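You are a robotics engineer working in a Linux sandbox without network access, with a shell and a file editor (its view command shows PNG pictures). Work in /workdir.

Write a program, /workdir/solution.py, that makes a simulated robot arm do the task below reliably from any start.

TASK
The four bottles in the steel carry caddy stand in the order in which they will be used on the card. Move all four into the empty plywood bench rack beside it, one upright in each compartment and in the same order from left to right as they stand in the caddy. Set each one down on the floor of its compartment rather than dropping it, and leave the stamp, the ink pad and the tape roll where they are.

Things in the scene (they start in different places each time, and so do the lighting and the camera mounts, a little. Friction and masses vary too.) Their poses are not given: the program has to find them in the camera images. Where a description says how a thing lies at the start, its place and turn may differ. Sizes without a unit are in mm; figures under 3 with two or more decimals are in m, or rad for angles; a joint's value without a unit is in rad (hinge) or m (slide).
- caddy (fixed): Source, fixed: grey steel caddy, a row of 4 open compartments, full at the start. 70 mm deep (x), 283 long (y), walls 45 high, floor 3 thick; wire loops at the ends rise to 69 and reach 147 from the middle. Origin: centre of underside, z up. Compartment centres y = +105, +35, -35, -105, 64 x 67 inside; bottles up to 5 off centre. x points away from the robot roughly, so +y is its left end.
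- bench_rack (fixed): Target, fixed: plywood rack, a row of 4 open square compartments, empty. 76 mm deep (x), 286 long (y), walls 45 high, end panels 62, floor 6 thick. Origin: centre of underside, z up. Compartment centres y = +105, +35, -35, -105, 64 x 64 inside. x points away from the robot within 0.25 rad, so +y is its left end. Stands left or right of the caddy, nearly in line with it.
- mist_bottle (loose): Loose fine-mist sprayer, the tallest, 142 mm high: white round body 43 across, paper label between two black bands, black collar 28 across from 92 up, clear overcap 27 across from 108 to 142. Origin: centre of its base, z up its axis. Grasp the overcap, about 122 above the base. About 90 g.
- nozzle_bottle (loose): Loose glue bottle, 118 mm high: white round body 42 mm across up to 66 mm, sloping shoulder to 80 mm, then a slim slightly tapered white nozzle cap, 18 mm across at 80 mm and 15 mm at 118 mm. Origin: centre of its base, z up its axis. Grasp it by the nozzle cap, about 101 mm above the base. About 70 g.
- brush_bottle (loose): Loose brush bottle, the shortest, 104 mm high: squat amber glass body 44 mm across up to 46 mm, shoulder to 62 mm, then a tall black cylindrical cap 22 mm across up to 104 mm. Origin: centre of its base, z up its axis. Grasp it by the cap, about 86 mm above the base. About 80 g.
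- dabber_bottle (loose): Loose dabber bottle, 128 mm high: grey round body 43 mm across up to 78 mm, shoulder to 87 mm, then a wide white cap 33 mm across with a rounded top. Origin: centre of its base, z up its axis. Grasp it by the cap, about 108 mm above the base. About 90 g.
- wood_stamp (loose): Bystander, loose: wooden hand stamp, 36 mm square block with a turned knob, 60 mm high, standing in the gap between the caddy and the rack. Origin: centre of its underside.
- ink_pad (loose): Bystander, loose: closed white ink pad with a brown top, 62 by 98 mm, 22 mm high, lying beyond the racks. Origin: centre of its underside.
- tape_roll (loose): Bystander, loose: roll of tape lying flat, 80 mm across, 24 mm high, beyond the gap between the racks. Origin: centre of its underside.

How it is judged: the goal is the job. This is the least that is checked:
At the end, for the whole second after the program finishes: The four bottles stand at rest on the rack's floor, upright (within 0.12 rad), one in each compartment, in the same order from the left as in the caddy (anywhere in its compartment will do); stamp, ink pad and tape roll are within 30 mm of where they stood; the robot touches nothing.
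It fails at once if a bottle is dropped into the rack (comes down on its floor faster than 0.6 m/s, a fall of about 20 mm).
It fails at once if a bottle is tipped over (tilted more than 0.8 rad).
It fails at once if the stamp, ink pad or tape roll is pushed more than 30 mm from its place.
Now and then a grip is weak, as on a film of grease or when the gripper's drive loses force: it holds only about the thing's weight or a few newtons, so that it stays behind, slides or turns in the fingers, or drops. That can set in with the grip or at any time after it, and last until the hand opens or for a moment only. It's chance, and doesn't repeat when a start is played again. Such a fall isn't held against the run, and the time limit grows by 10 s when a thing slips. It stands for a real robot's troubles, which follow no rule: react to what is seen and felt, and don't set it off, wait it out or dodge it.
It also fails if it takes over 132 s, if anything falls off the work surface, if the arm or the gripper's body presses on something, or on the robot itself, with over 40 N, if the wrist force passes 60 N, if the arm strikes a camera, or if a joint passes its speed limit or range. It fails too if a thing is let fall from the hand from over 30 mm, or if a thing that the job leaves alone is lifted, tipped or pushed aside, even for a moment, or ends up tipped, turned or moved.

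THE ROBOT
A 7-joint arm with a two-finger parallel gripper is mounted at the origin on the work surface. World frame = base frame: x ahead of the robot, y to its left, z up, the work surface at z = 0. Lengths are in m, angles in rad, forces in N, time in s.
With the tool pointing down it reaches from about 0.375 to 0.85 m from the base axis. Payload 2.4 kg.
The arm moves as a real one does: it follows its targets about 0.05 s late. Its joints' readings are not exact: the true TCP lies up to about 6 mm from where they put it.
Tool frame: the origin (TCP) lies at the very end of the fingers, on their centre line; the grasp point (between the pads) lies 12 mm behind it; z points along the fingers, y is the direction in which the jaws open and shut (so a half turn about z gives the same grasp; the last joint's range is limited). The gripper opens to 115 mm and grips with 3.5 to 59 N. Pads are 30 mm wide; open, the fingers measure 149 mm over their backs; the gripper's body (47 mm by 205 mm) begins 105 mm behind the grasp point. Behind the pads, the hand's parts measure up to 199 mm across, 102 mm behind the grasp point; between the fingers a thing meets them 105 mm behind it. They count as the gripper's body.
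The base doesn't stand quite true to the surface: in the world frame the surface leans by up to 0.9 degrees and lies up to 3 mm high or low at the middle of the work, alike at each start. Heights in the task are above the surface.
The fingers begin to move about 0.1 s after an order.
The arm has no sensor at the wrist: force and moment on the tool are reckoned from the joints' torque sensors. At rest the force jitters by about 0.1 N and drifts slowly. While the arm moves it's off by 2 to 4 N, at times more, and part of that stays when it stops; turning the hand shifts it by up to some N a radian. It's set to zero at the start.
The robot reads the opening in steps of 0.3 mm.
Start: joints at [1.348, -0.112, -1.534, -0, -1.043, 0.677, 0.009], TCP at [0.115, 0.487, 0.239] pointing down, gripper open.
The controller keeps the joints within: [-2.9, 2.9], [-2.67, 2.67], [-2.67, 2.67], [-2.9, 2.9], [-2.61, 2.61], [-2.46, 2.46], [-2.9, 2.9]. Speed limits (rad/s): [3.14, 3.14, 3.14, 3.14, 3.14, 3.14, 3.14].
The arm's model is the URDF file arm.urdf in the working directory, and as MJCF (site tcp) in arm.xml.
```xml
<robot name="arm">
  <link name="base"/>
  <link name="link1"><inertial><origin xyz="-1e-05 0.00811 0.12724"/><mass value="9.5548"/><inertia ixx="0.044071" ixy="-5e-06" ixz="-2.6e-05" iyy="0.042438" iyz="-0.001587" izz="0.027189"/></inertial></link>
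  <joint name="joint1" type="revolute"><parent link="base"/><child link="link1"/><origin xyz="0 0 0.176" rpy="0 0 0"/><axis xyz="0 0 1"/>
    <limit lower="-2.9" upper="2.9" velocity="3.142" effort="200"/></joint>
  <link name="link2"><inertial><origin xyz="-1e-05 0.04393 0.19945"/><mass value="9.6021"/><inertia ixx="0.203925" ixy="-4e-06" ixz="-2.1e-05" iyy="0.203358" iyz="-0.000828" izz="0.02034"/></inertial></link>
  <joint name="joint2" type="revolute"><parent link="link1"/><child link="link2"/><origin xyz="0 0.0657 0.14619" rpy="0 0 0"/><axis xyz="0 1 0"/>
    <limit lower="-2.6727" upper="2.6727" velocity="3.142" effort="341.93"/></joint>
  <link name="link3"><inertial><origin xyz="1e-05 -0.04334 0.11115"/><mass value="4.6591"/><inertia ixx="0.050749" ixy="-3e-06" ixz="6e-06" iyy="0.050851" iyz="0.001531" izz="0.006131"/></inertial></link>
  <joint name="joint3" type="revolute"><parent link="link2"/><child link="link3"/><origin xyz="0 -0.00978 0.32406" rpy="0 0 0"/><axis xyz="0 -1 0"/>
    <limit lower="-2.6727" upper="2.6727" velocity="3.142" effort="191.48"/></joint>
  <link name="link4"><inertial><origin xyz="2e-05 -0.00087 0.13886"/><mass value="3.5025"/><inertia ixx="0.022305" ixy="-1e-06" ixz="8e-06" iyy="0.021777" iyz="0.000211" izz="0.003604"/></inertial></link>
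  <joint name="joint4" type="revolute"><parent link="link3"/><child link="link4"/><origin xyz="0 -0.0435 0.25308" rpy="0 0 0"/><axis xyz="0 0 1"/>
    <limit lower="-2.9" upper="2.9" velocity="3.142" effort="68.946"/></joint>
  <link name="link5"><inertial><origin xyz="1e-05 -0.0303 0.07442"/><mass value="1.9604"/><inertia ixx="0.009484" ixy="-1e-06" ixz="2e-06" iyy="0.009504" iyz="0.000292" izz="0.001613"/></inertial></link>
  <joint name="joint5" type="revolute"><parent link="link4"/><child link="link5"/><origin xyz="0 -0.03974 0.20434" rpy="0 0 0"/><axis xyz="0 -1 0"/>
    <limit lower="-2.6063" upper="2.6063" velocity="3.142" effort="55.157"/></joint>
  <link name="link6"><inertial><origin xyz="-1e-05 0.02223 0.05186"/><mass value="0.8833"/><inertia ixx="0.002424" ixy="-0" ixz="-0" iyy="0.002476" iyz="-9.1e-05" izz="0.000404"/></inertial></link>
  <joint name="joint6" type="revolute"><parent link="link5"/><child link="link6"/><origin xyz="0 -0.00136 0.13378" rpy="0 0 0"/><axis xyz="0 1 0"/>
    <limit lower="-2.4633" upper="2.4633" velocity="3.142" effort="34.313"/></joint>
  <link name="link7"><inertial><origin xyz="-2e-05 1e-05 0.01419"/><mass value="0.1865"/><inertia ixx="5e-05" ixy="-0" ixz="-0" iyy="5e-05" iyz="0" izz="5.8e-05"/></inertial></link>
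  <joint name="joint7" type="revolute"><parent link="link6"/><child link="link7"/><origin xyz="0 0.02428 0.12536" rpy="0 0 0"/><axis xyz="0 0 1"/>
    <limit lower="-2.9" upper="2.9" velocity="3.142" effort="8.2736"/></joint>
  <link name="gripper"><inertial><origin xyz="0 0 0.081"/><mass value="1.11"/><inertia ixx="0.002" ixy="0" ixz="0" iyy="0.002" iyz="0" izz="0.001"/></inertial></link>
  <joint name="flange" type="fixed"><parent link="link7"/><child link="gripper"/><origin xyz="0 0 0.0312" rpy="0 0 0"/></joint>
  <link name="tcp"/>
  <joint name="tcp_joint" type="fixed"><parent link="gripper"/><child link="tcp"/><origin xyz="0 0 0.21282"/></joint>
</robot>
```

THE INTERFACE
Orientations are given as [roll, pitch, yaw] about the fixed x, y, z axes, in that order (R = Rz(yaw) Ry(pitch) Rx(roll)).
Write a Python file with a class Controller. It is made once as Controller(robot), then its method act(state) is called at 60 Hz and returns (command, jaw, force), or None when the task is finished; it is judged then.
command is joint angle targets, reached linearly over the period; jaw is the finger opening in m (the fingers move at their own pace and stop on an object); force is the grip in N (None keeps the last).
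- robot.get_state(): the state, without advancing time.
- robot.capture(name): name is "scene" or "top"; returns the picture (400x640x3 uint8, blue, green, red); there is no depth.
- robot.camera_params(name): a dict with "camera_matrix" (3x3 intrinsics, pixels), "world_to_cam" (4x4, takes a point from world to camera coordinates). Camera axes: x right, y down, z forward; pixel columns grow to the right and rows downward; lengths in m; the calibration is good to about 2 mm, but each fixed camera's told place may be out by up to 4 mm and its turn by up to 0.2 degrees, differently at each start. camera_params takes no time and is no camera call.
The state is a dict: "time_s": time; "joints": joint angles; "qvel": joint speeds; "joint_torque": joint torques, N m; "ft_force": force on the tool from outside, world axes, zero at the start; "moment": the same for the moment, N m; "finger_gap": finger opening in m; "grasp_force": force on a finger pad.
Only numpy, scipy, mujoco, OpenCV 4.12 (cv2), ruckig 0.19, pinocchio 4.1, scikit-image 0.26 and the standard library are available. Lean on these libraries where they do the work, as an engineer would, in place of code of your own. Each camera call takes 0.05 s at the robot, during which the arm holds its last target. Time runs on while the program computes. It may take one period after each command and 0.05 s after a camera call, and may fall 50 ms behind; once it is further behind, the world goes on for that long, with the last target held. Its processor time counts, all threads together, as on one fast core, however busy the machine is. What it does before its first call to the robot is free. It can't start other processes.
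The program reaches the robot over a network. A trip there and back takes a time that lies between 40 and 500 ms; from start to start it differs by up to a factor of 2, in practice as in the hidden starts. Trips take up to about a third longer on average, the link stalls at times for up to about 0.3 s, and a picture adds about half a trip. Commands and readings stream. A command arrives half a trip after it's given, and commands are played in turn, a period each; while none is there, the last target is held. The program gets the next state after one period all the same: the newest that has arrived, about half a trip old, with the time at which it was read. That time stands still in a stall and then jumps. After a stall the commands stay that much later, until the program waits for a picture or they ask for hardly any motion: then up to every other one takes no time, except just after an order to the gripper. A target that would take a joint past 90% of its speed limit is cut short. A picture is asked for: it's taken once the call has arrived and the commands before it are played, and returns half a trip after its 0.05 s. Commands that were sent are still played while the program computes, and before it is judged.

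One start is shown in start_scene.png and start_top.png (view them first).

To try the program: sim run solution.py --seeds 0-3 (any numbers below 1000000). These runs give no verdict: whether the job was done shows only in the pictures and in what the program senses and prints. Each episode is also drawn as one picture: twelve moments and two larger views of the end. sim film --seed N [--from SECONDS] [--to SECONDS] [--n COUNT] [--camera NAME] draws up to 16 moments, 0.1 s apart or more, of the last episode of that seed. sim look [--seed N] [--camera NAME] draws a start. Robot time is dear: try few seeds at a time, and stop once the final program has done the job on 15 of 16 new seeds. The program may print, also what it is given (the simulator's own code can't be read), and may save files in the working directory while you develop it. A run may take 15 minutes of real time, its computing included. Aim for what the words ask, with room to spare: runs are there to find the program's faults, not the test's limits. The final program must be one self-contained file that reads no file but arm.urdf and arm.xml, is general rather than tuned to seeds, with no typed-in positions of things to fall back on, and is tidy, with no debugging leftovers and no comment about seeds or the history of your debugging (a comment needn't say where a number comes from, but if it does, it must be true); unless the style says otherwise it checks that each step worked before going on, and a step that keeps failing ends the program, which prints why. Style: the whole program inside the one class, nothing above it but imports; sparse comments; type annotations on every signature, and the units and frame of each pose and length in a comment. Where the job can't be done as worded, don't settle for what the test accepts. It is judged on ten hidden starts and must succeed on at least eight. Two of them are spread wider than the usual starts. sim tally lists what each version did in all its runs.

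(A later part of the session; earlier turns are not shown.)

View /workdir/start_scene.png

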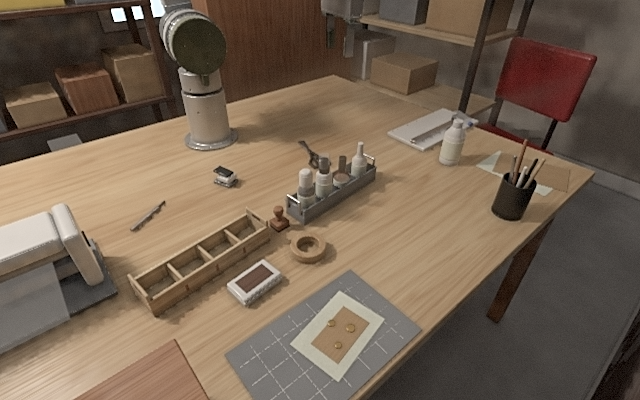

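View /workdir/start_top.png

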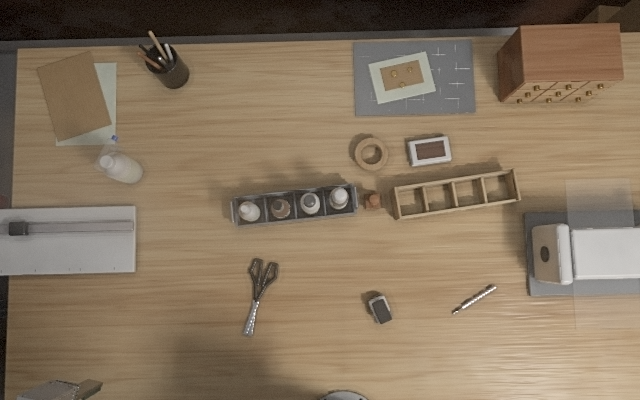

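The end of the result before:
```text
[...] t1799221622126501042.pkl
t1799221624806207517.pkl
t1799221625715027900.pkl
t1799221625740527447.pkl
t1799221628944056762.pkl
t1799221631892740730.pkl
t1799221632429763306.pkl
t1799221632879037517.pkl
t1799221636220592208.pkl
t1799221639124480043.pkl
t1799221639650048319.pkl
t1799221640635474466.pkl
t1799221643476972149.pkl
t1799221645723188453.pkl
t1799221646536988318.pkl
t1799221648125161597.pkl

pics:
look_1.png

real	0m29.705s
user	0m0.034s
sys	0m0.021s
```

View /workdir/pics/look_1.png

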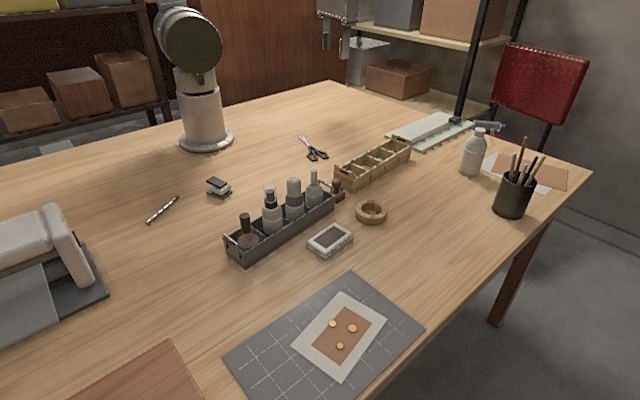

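```bash
cd /workdir; cat > sheet.py <<'E'
import pickle,glob,cv2,numpy as np,os
keys=[0.022499548,0.042821568,0.011827022,0.034158783,0.030741813,0.030765172,0.010896160,0.027681322,9.4474e-05,0.040479892,0.002009858,0.044681810,0.018608886,0.036466560,0.010169837,0.035749234]
for f in glob.glob('data/t*.pkl'):
    d=pickle.load(open(f,'rb')); i=np.argmin(abs(np.array(keys)-d['top_p']['world_to_cam'][0,3])); os.rename(f,f'data/s{i}.pkl')
D=[pickle.load(open(f'data/s{i}.pkl','rb')) for i in range(16)]
for k in range(2):
  ims=[cv2.resize(d['top'][0][110:290,110:560],None,fx=2,fy=2,interpolation=cv2.INTER_CUBIC) for d in D[8*k:8*k+8]]
  cv2.imwrite(f'pics/top{k}.png',np.vstack([np.hstack(ims[i:i+2]) for i in range(0,8,2)]))
  ims=[cv2.resize(d['scene'][0][110:340,90:470],None,fx=1.7,fy=1.7,interpolation=cv2.INTER_CUBIC) for d in D[8*k:8*k+8]]+[0]
  ims[8]=ims[0]*0
  cv2.imwrite(f'pics/sc{k}.png',np.vstack([np.hstack(ims[i:i+3]) for i in range(0,9,3)]))
for d in D:
  print([ (-d[n+'_p']['world_to_cam'][:3,:3].T@d[n+'_p']['world_to_cam'][:3,3]).round(3) for n in('top','scene')], d['top_p']['camera_matrix'][0,0], np.std(d['top'][0].astype(float)-d['top'][1]))
E
python sheet.py
```

View /workdir/pics/top0.png

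View /workdir/pics/top1.png

View /workdir/pics/sc0.png

```text
[array([0.401, 0.017, 1.166]), array([ 1.09 , -0.423,  0.584])] 487.77134587214505 2.372423245301851
[array([0.386, 0.027, 1.188]), array([ 1.092, -0.445,  0.547])] 487.77134587214505 2.398846705182967
[array([0.396, 0.045, 1.192]), array([ 1.11 , -0.418,  0.572])] 487.77134587214505 2.6579483087350066
[array([0.409, 0.028, 1.193]), array([ 1.108, -0.434,  0.573])] 487.77134587214505 2.498111048049827
[array([0.387, 0.014, 1.193]), array([ 1.106, -0.408,  0.571])] 487.77134587214505 2.4823362940485505
[array([0.395, 0.04 , 1.18 ]), array([ 1.095, -0.436,  0.571])] 487.77134587214505 2.650136325937671
[array([0.423, 0.013, 1.181]), array([ 1.091, -0.43 ,  0.577])] 487.77134587214505 2.6697406259333216
[array([0.383, 0.019, 1.172]), array([ 1.085, -0.441,  0.546])] 487.77134587214505 2.404403203426671
[array([0.417, 0.037, 1.183]), array([ 1.122, -0.425,  0.546])] 487.77134587214505 3.4666079827039082
[array([0.394, 0.026, 1.192]), array([ 1.099, -0.417,  0.558])] 487.77134587214505 2.4321747371909397
[array([0.422, 0.019, 1.198]), array([ 1.093, -0.42 ,  0.569])] 487.77134587214505 2.707229125087904
[array([0.393, 0.02 , 1.198]), array([ 1.085, -0.407,  0.57 ])] 487.77134587214505 3.791249117771673
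[array([0.406, 0.034, 1.182]), array([ 1.097, -0.419,  0.582])] 487.77134587214505 2.324576032806436
[array([0.419, 0.024, 1.194]), array([ 1.115, -0.423,  0.575])] 487.77134587214505 2.4851710204354363
[array([0.416, 0.026, 1.185]), array([ 1.109, -0.435,  0.564])] 487.77134587214505 2.5844196754047477
[array([0.391, 0.032, 1.192]), array([ 1.093, -0.448,  0.557])] 487.77134587214505 3.6342443705886325
```

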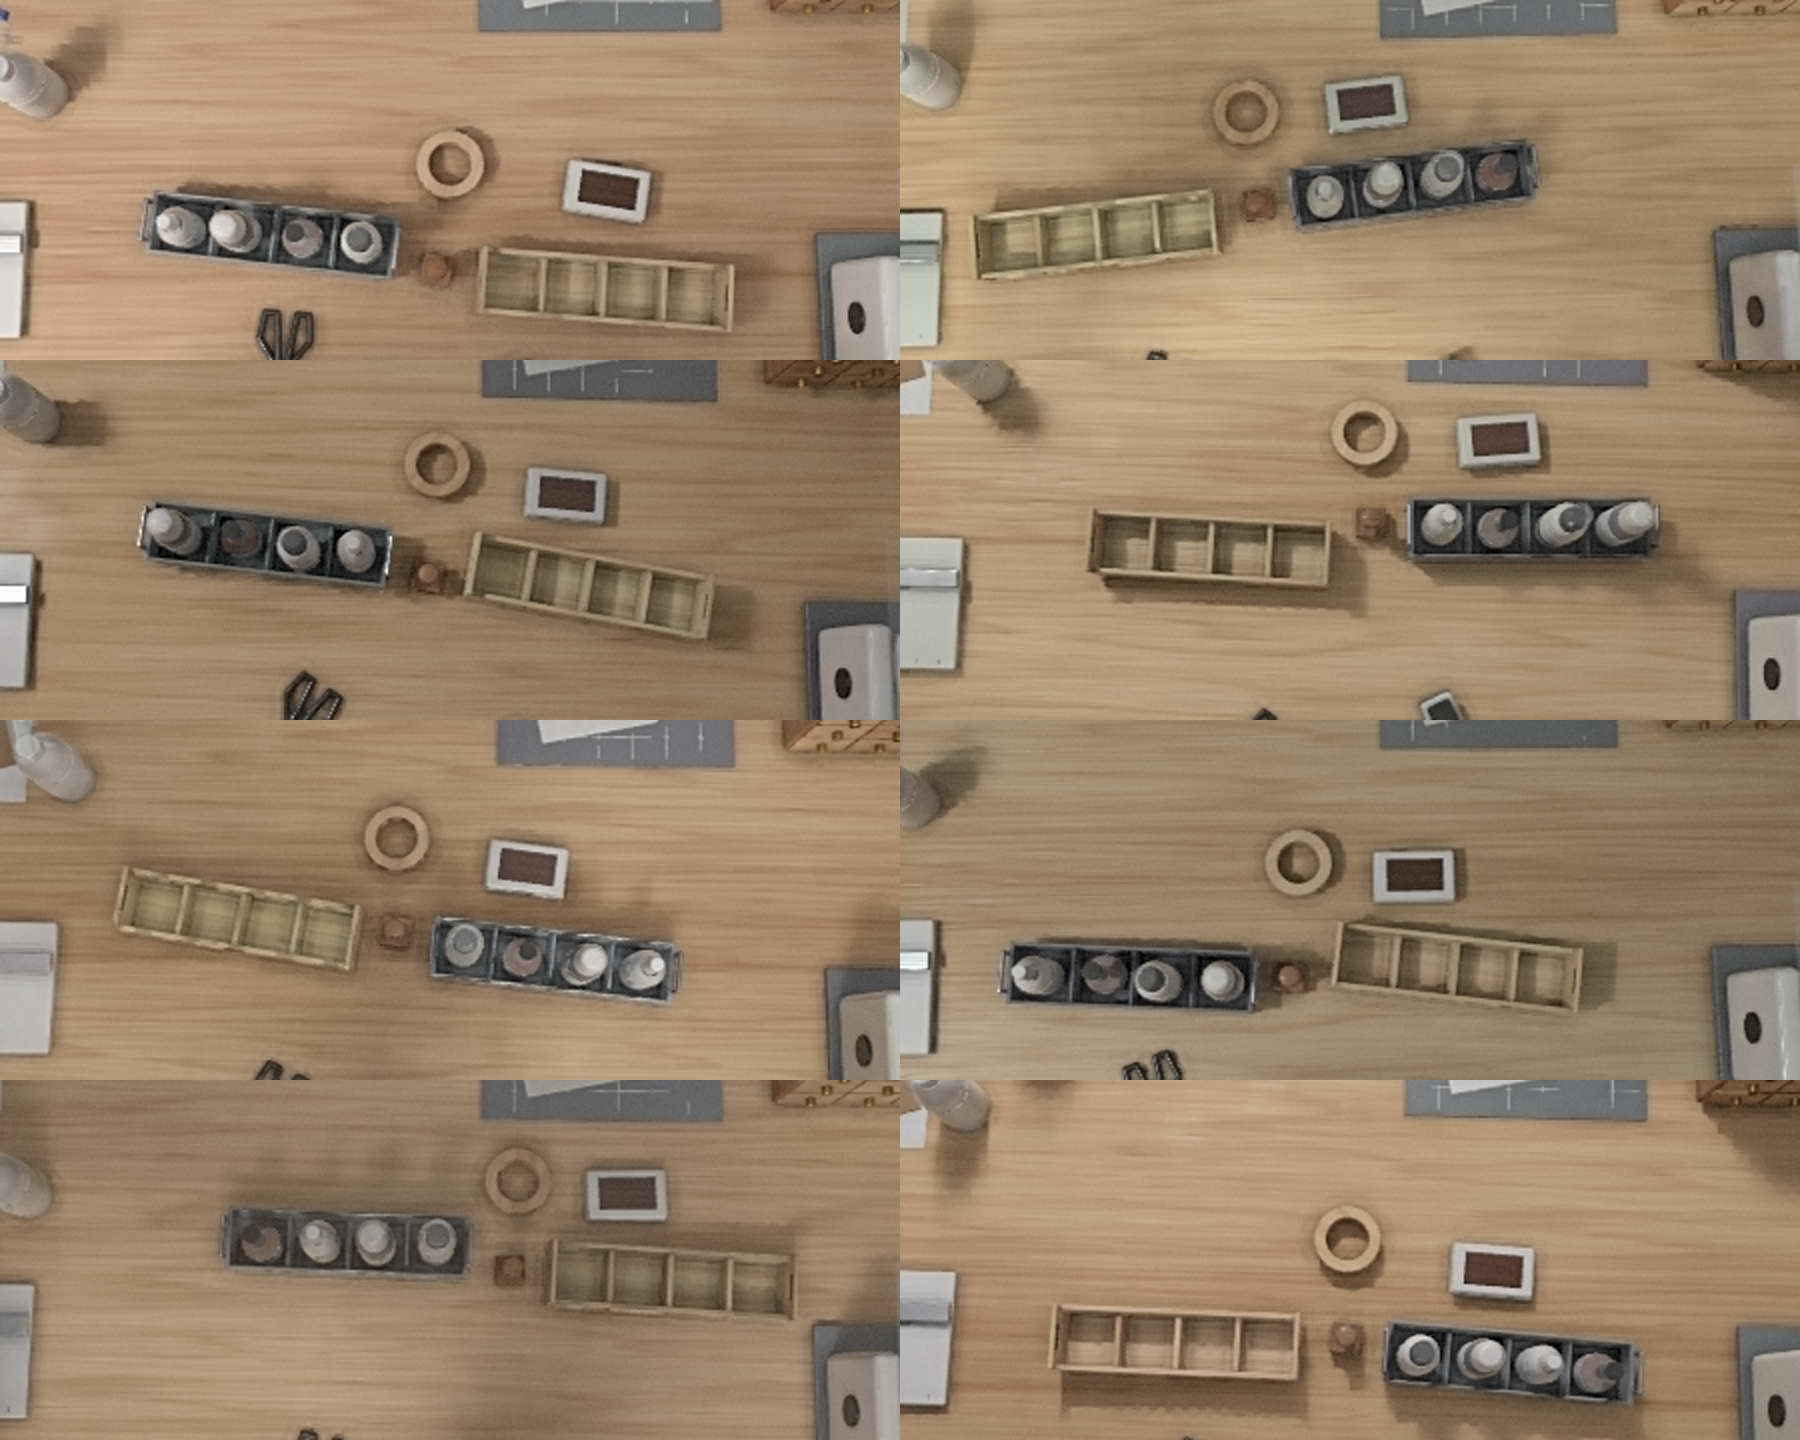

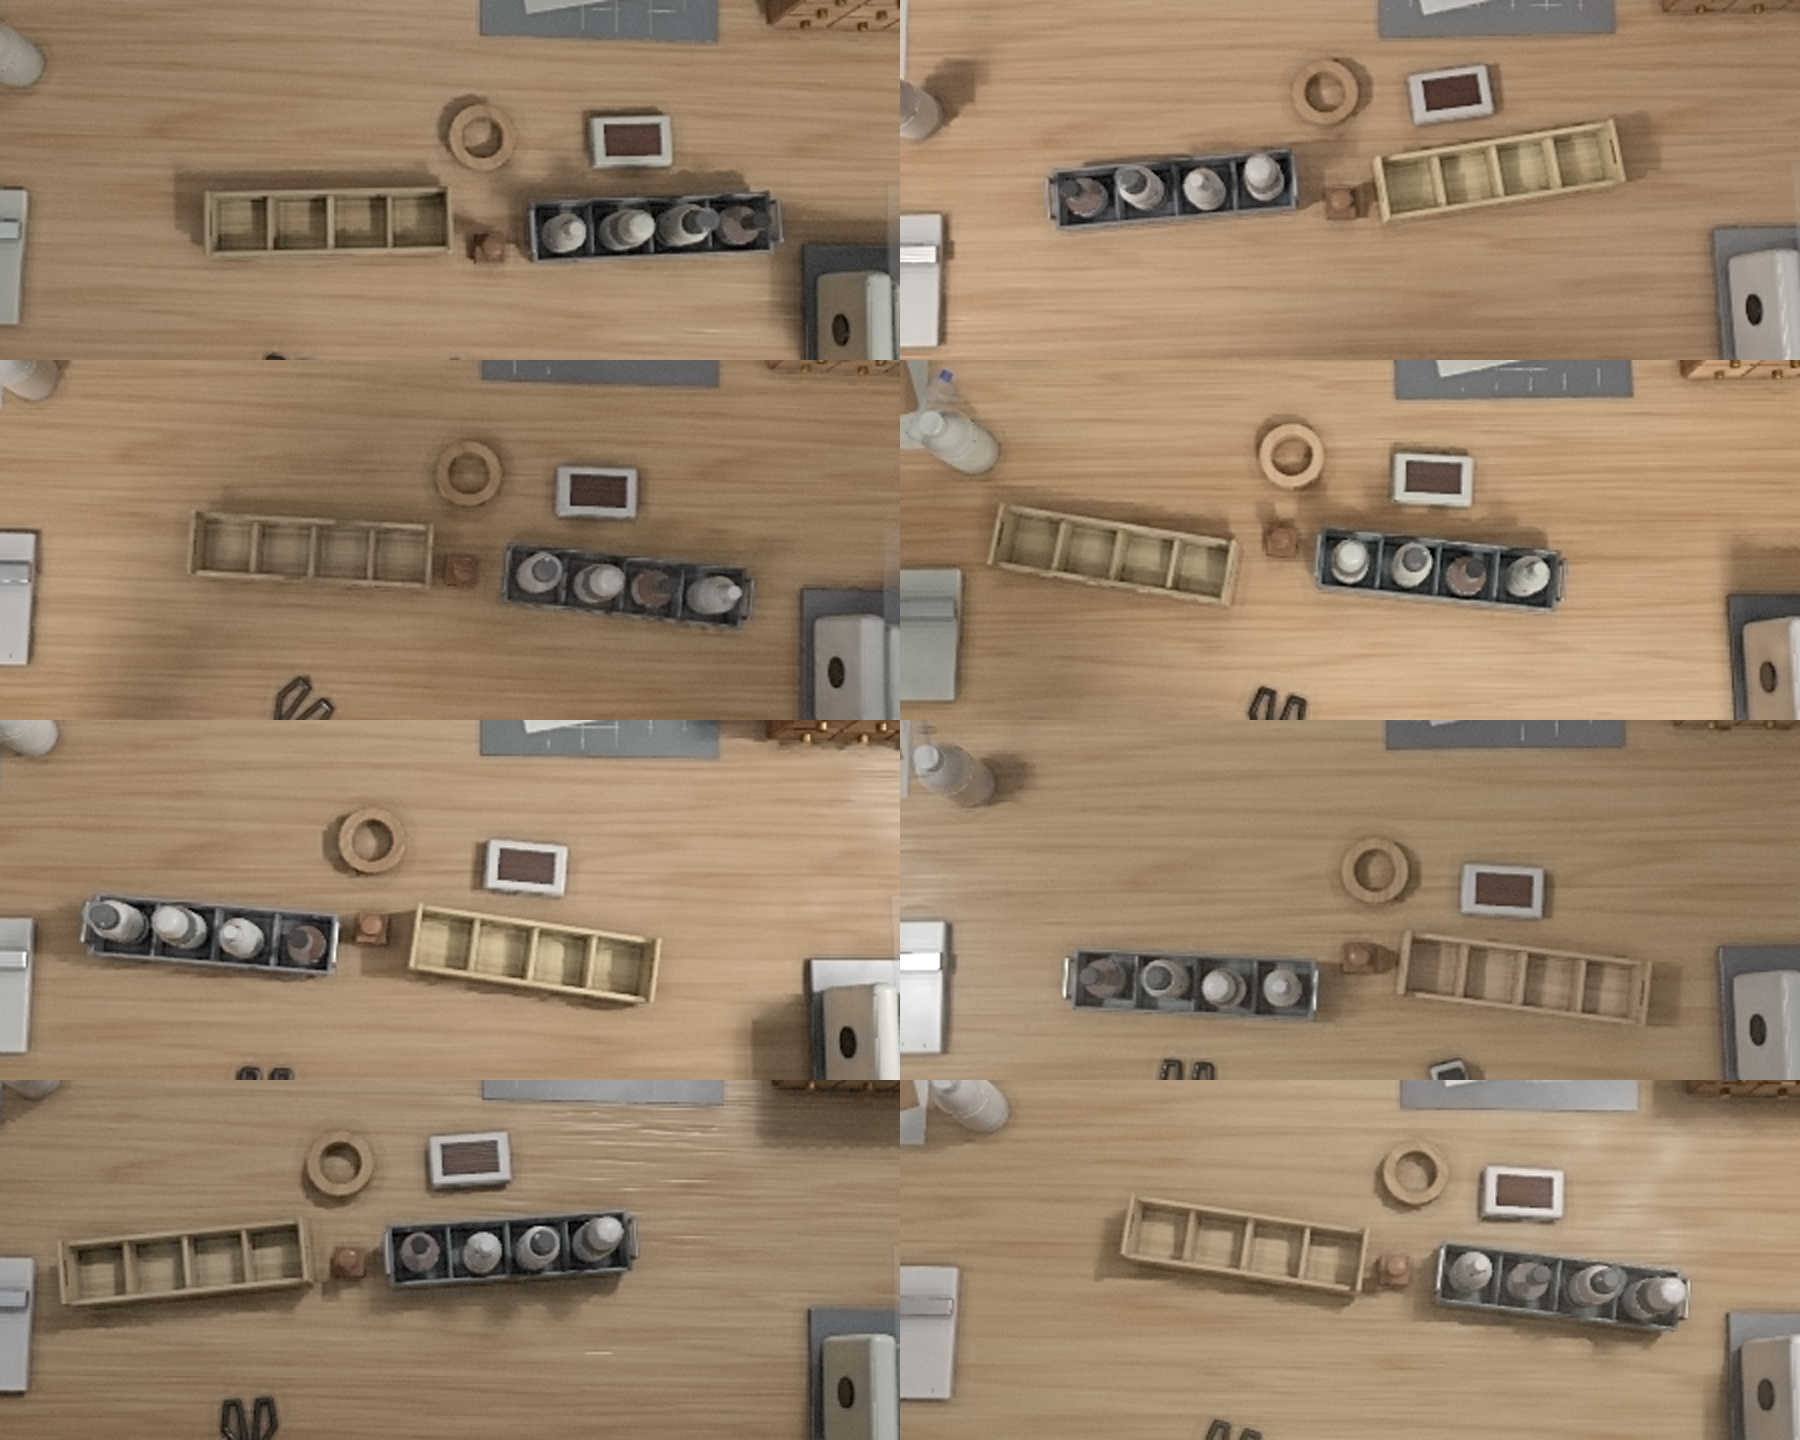

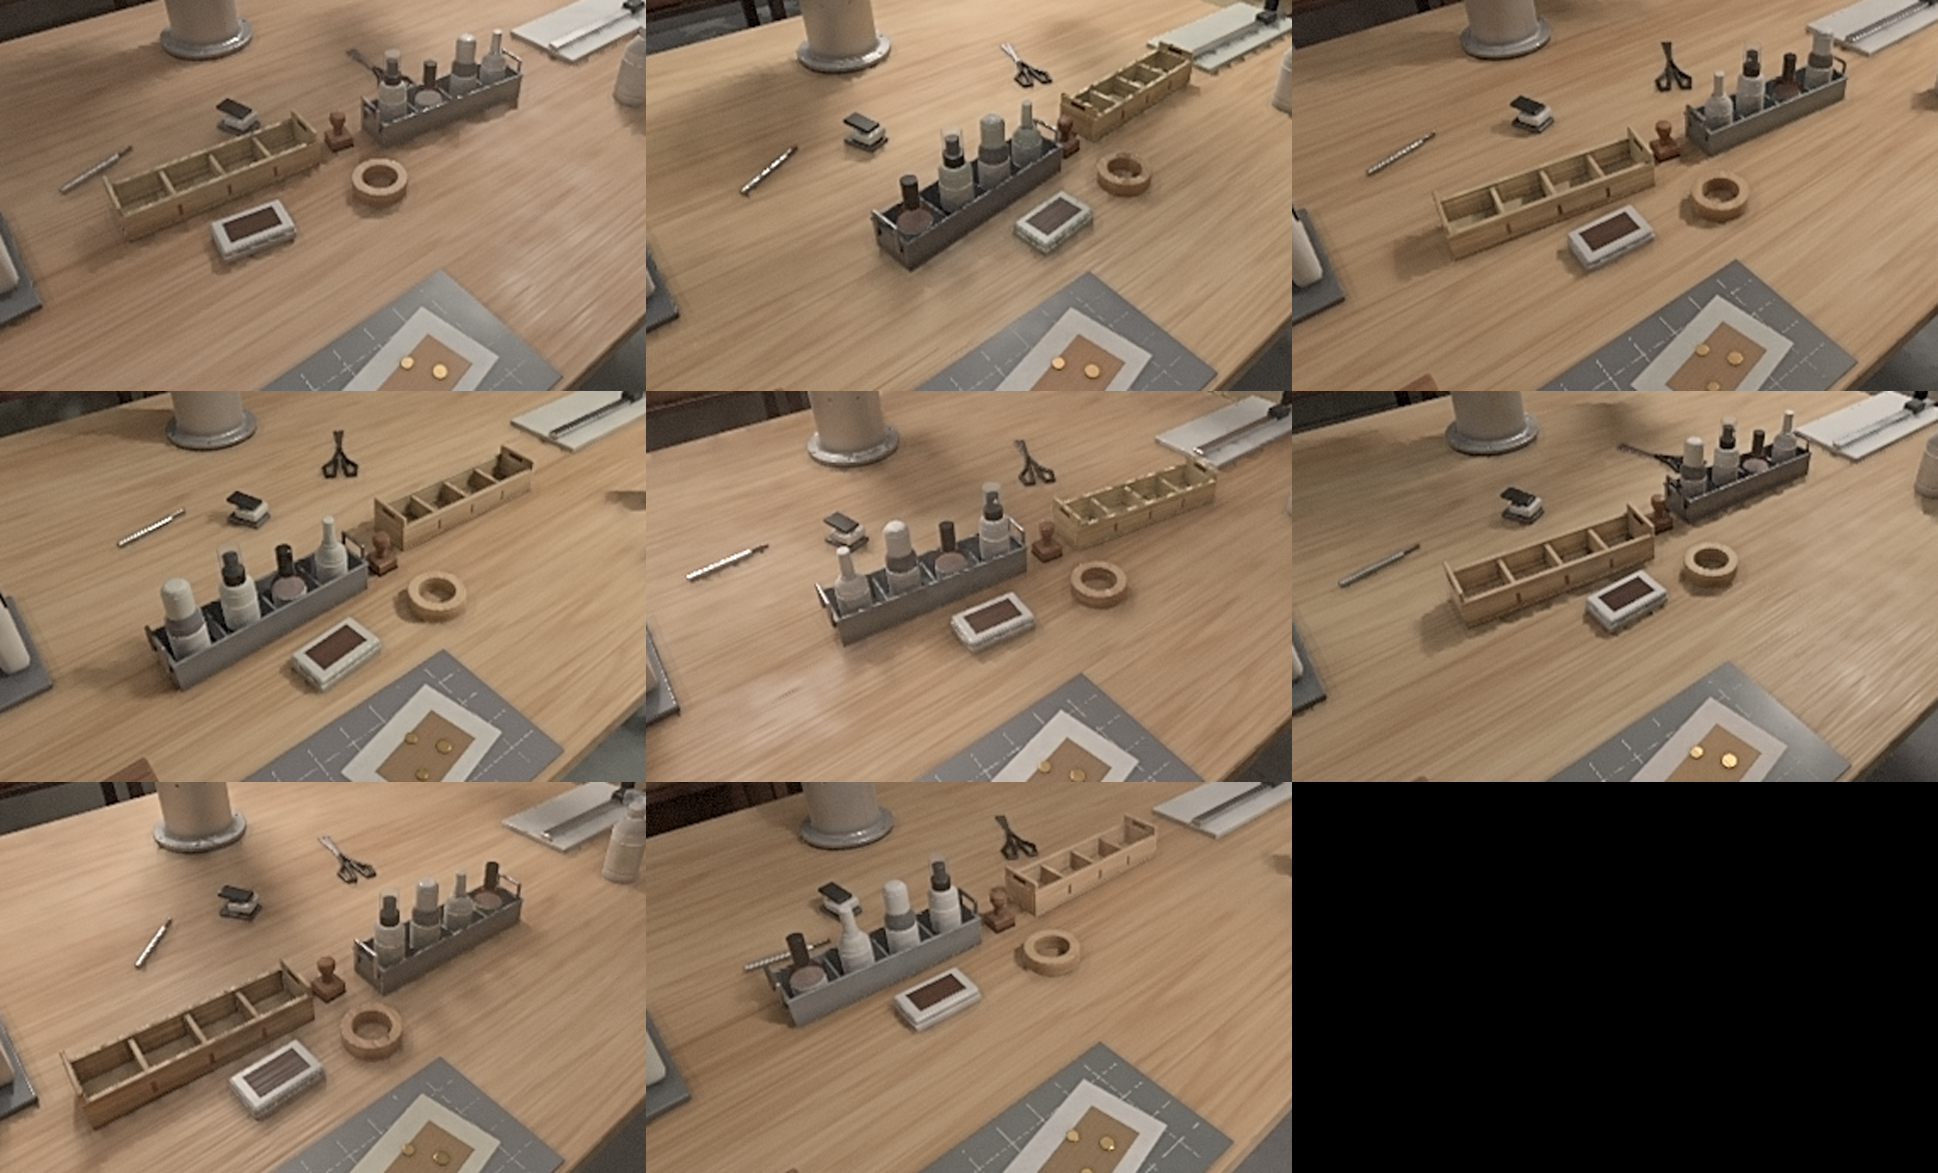

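```bash
cd /workdir; cat > z.py <<'E'
import pickle,cv2,numpy as np
D=[pickle.load(open(f'data/s{i}.pkl','rb')) for i in range(16)]
def c(i,n,x,y,w=150,h=110,s=6):
    im=np.mean(D[i][n],0).astype(np.uint8)
    return cv2.resize(im[y:y+h,x:x+w],None,fx=s,fy=s,interpolation=cv2.INTER_CUBIC)
cv2.imwrite('pics/z.png',np.vstack([np.hstack([c(3,'scene',170,180),c(0,'scene',135,160)]),np.hstack([c(3,'top',355,165,h=60),c(3,'top',195,175,h=60)]),np.hstack([c(10,'top',350,190,h=60),c(10,'top',195,175,h=60)])]))
E
python z.py
```

View /workdir/pics/z.png

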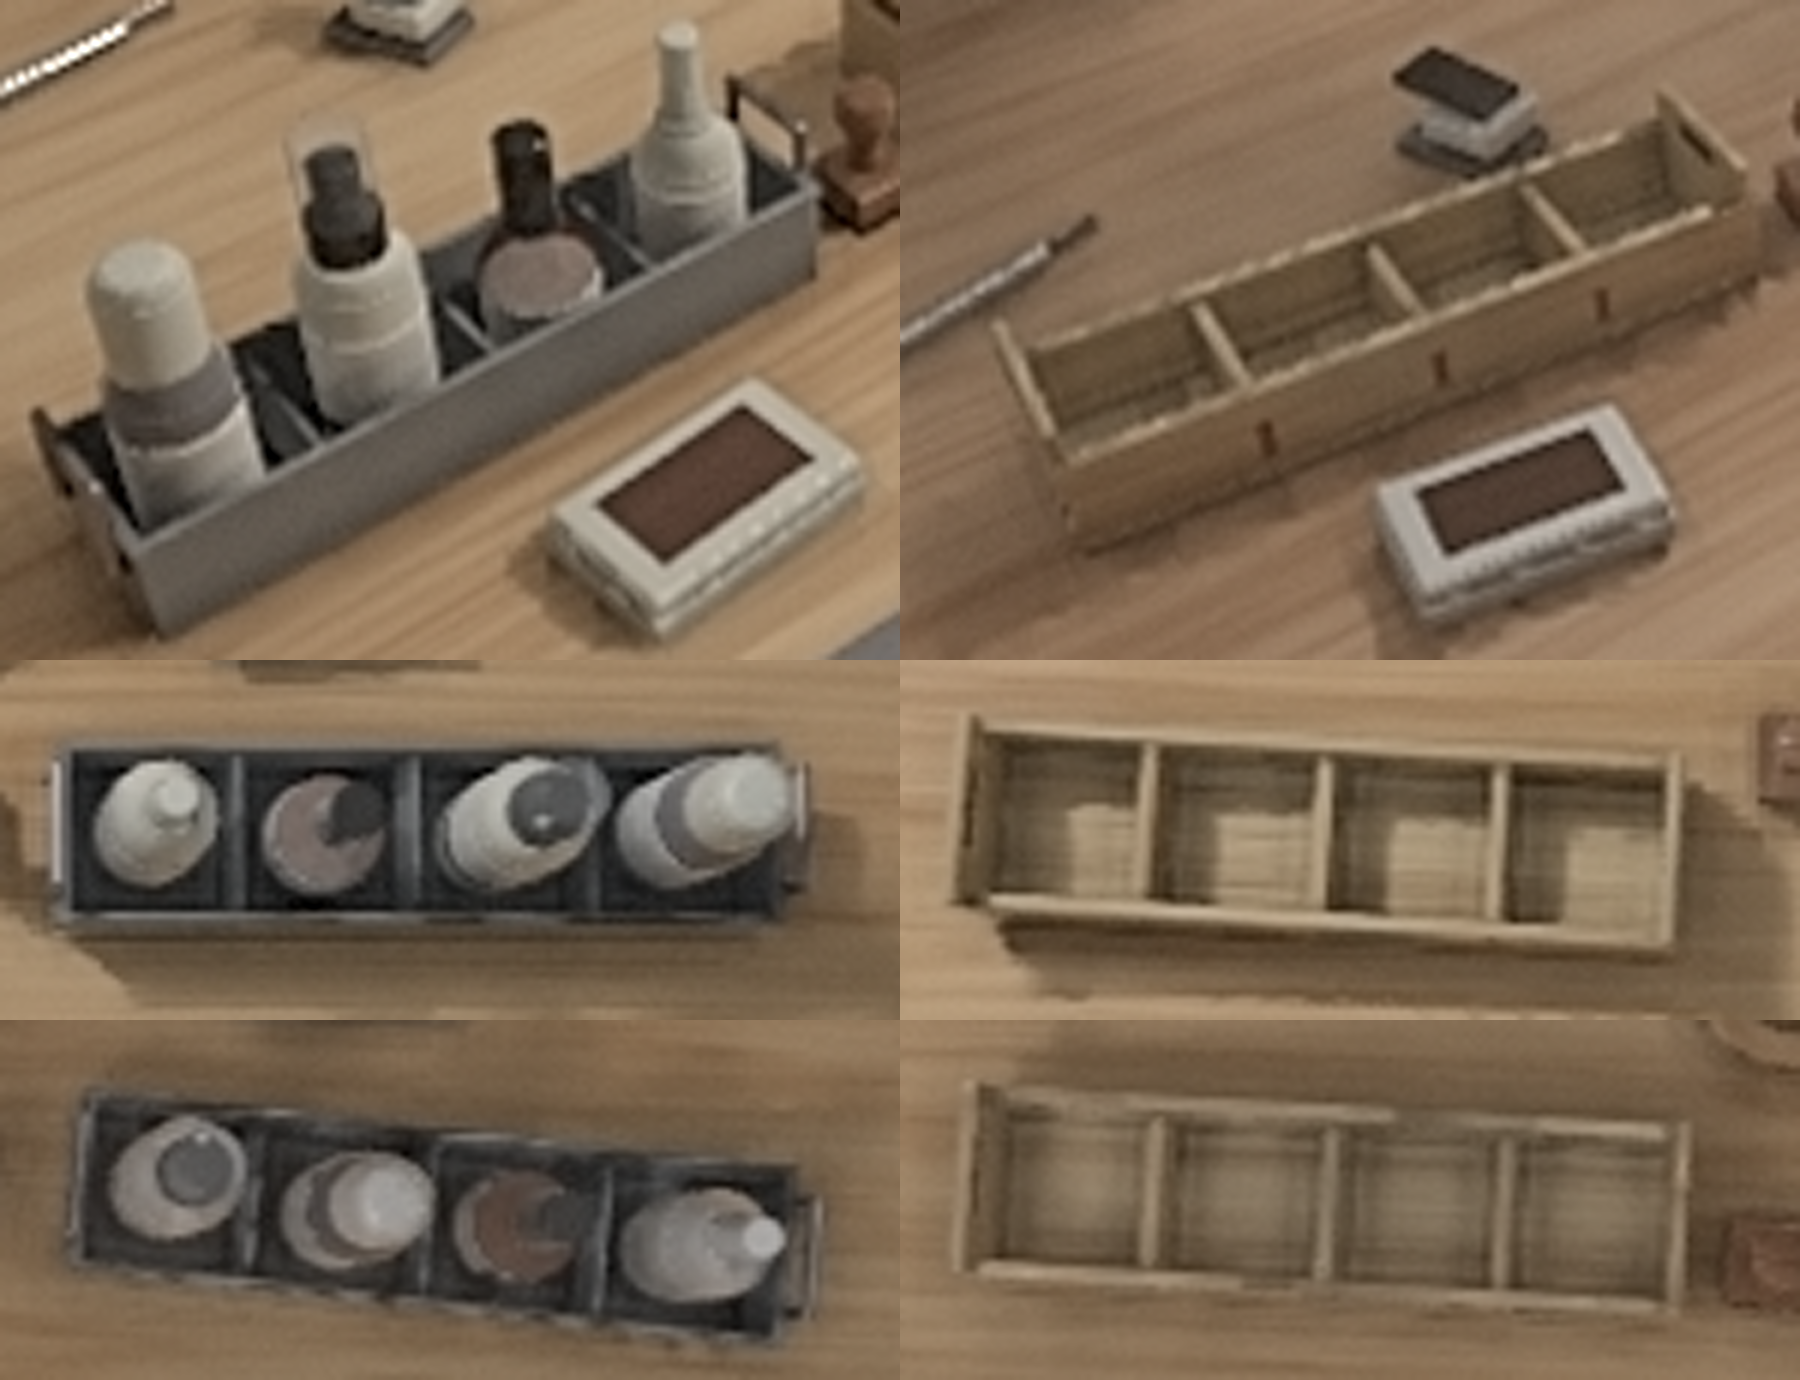

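```bash
cd /workdir; cat > hold.py <<'E'
import pickle,cv2,numpy as np,time
from scipy import ndimage as ndi, optimize
D=[pickle.load(open(f'data/s{i}.pkl','rb')) for i in range(16)]
def Pm(p): return p['camera_matrix']@p['world_to_cam'][:3]
def proj(P,X):
    h=X@P[:,:3].T+P[:,3]; return h[...,:2]/h[...,2:]
def samp(im,uv): return ndi.map_coordinates(im,[uv[...,1],uv[...,0]],order=1,mode='nearest')
def place(pose,X):
    c,s=np.cos(pose[2]),np.sin(pose[2]); return X@np.array([[c,s,0],[-s,c,0],[0,0,1]])+[pose[0],pose[1],0]
H={'caddy':dict(rail=.0335,end=.140,endz=.045,d=.004),'rack':dict(rail=.035,end=.140,endz=.062,d=.006)}
def rim(k):
    h=H[k];pts=[];nr=[]
    for s in(-1,1):
        for y in np.linspace(-.132,.132,45): pts.append([s*h['rail'],y,.045]);nr.append([1,0,0])
    for y in(-.14,-.07,0,.07,.14):
        for x in np.linspace(-.027,.027,14): pts.append([x,y,h['endz'] if abs(y)>.1 else .045]);nr.append([0,1,0])
    return np.array(pts),np.array(nr,float)
def ridge(g,P,X,N,d):
    c=proj(P,X); t=proj(P,X+.001*np.cross(N,[0,0,1]))-c
    n=t[...,::-1]*[1,-1]; n/=np.linalg.norm(n,axis=-1,keepdims=True)
    m=samp(g,c);a=m-samp(g,c+d*n);b=m-samp(g,c-d*n)
    return np.tanh((.25*(a+b)+.5*np.minimum(a,b))/.2)
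def coarse(img,P):
    res=.002;xs=np.arange(.33,.87,res);ys=np.arange(-.55,.55,res)
    G=np.stack(np.meshgrid(xs,ys,[.045],indexing='ij'),-1)[:,:,0]
    uv=proj(P,G).astype(np.float32)
    flat=np.log(cv2.remap(img,uv[...,0],uv[...,1],cv2.INTER_LINEAR)+8)
    g=cv2.GaussianBlur(flat.mean(2),(0,0),.7)
    R=[np.tanh(np.minimum(g-np.roll(g,3,a),g-np.roll(g,-3,a))/.1) for a in(0,1)]
    R=[cv2.GaussianBlur(np.maximum(r,0),(0,0),1) for r in R]
    warm=flat[...,2]-flat[...,0]; warm/=np.median(warm)
    steel=np.clip((.65-warm)/.3,0,1)*(g<np.median(g)-.15)
    out={}
    for k in H:
        X,N=rim(k);best=(-9,)
        for yaw in np.arange(-.5,.51,.025):
            ij=np.round(place([0,0,yaw],X)[:,:2]/res).astype(int)+80
            S=[]
            for a in(0,1):
                K=np.zeros((161,161),np.float32);m=N[:,a]>0;K[ij[m,0],ij[m,1]]=1/m.sum()
                S.append(np.maximum(cv2.filter2D(R[a],-1,K,borderType=0),0))
            box=np.zeros((161,161),np.float32)
            cv2.fillConvexPoly(box,cv2.convexHull(ij[:,::-1].astype(np.int32)),1)
            st=cv2.filter2D(steel.astype(np.float32),-1,box/box.sum(),borderType=0)
            s=np.sqrt(S[0]*S[1])*(st if k=='caddy' else 1-np.minimum(1,2*st))
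            i,j=np.unravel_index(s.argmax(),s.shape)
            if s[i,j]>best[0]: best=(s[i,j],np.array([xs[i],ys[j],yaw]))
        out[k]=best
    return out
def refine(img,P,k,pose,span):
    g=cv2.GaussianBlur(np.log(img.mean(2)+8),(0,0),.5);X,N=rim(k)
    def f(p): return -ridge(g,P,place(p,X),place([0,0,p[2]],N),2.2 if k=='rack' else 1.7).mean()
    c=[pose+[a,b,0] for a in np.arange(-span,span+1e-6,.002) for b in np.arange(-span,span+1e-6,.002)]
    p=min(c,key=f)
    r=optimize.minimize(f,p,method='Nelder-Mead',options=dict(initial_simplex=np.vstack([p,p+np.diag([.001,.001,.01])]),xatol=1e-4,fatol=1e-4))
    return r.x,-r.fun
if __name__=='__main__':
  T=[];S=[];res=[]
  for i,d in enumerate(D):
    t=time.time();im={n:np.mean(d[n],0).astype(np.float32) for n in('top','scene')};P={n:Pm(d[n+'_p']) for n in im}
    c=coarse(im['top'],P['top']);t1=time.time()-t
    v={n:cv2.resize(im[n].astype(np.uint8),None,fx=3,fy=3,interpolation=cv2.INTER_CUBIC) for n in im};r={}
    for k in H:
        p,s=refine(im['top'],P['top'],k,c[k][1],.004);p2,s2=refine(im['scene'],P['scene'],k,p,.018);r[k]=dict(top=p,scene=p2)
        print(i,k,round(c[k][0],2),p.round(3),round(s,2),round(s2,2),((p2-p)*1000).round(1),round(t1,2),round(time.time()-t,2))
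        for n,q in(('top',p),('scene',p2)):
            for u in proj(P[n],place(q,rim(k)[0]))[::2]: cv2.circle(v[n],tuple(int(a) for a in np.round(u*3+1)),1,(0,0,255),-1)
    T.append(v['top'][420:840,420:1560]);S.append(v['scene'][380:1000,360:1320]);res.append(r)
  pickle.dump(res,open('data/hold.pkl','wb'))
  cv2.imwrite('pics/a.png',np.vstack([np.hstack(S[i:i+2]) for i in (0,2,4)]))
E
python hold.py
```

View /workdir/pics/a.png

```text
0 caddy 0.25 [ 0.5    0.193 -0.12 ] 0.55 0.19 [-11.8   0.7   2.4] 2.34 2.48
0 rack 0.62 [ 0.436 -0.186 -0.081] 0.85 0.79 [-6.9 -3.8  3.9] 2.34 2.65
1 caddy 0.12 [ 0.552 -0.073  0.086] 0.19 0.22 [  9.8 -15.7  24.2] 3.98 4.12
1 rack 0.52 [0.503 0.3   0.09 ] 0.79 0.56 [  5.7 -14.1  16.8] 3.98 4.24
2 caddy 0.28 [ 0.559  0.203 -0.098] 0.5 0.2 [-8.3 -2.  12.2] 2.9 3.01
2 rack 0.59 [ 0.515 -0.174 -0.165] 0.77 0.7 [-1.4 -3.   9.5] 2.9 3.12
3 caddy 0.25 [ 0.566 -0.195  0.022] 0.36 0.15 [-0.  -4.3 -1.6] 2.87 3.01
3 rack 0.44 [ 0.534  0.181 -0.035] 0.81 0.49 [ 1.8 -3.5 13.2] 2.87 3.14
4 caddy 0.29 [ 0.497 -0.114 -0.11 ] 0.54 0.25 [-1.4 -2.3 18.8] 2.82 2.94
4 rack 0.56 [ 0.542  0.257 -0.161] 0.78 0.47 [-4.   1.3 11.4] 2.82 3.06
5 caddy 0.32 [ 0.465  0.246 -0.056] 0.48 0.2 [-2.1 -9.1 13.1] 2.95 3.07
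5 rack 0.6 [ 0.472 -0.129 -0.128] 0.87 0.79 [ 4.  -5.9  7.6] 2.95 3.19
6 caddy 0.15 [ 0.586  0.106 -0.029] 0.26 0.07 [ 2.1 13.   6.3] 2.89 3.02
6 rack 0.52 [ 0.546 -0.272 -0.056] 0.71 0.71 [ 5.4 -0.5 11.6] 2.89 3.14
7 caddy 0.24 [ 0.447 -0.172 -0.062] 0.56 0.14 [ 0.9 -2.8  0.8] 2.98 3.1
7 rack 0.55 [ 0.459  0.21  -0.013] 0.87 0.5 [4.7 0.3 3.9] 2.98 3.21
8 caddy 0.2 [ 0.512 -0.254  0.063] 0.52 0.23 [ 9.5 -3.5 -4.1] 2.91 3.04
8 rack 0.57 [0.509 0.122 0.045] 0.87 0.59 [ 9.5 -8.4 11.3] 2.91 3.16
9 caddy 0.15 [0.564 0.201 0.064] 0.46 0.2 [-12.5  20.   13.7] 2.98 3.09
9 rack 0.57 [ 0.575 -0.181  0.131] 0.85 0.84 [-3.8 -4.4  5.3] 2.98 3.2
10 caddy 0.1 [ 0.491 -0.221 -0.005] -0.03 0.26 [  5.1  -2.4 -79.4] 2.71 2.85
10 rack 0.59 [ 0.526  0.148 -0.029] 0.77 0.57 [ 2.2 -0.7  5.1] 2.71 2.96
11 caddy 0.25 [ 0.525 -0.094 -0.11 ] 0.46 0.14 [ 2.4 -7.7  9.3] 2.74 2.87
11 rack 0.61 [ 0.546  0.29  -0.173] 0.85 0.69 [ 2.1 -6.7  1.5] 2.74 2.98
12 caddy 0.29 [ 0.522  0.265 -0.079] 0.59 0.03 [  2.7 -12.1   4.6] 2.87 3.0
12 rack 0.56 [ 0.5   -0.107 -0.141] 0.88 0.64 [ 8.4 -8.5  5.3] 2.87 3.12
13 caddy 0.12 [ 0.469  0.183 -0.062] 0.27 0.22 [-11.6  12.2   9.8] 2.68 2.81
13 rack 0.56 [ 0.464 -0.201 -0.138] 0.78 0.75 [-0.  -4.4 10.6] 2.68 2.93
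14 caddy 0.33 [ 0.559 -0.077  0.088] 0.44 0.0 [ 0.  -8.4 10.2] 2.65 2.78
14 rack 0.56 [0.534 0.3   0.123] 0.86 0.38 [ 1.5 -5.   8.8] 2.65 2.9
15 caddy 0.28 [ 0.525 -0.233 -0.11 ] 0.37 0.31 [ 1.2 -7.2  6.4] 2.34 2.47
15 rack 0.51 [ 0.568  0.136 -0.135] 0.81 0.53 [ 2.7 -6.8  5.9] 2.34 2.57
```

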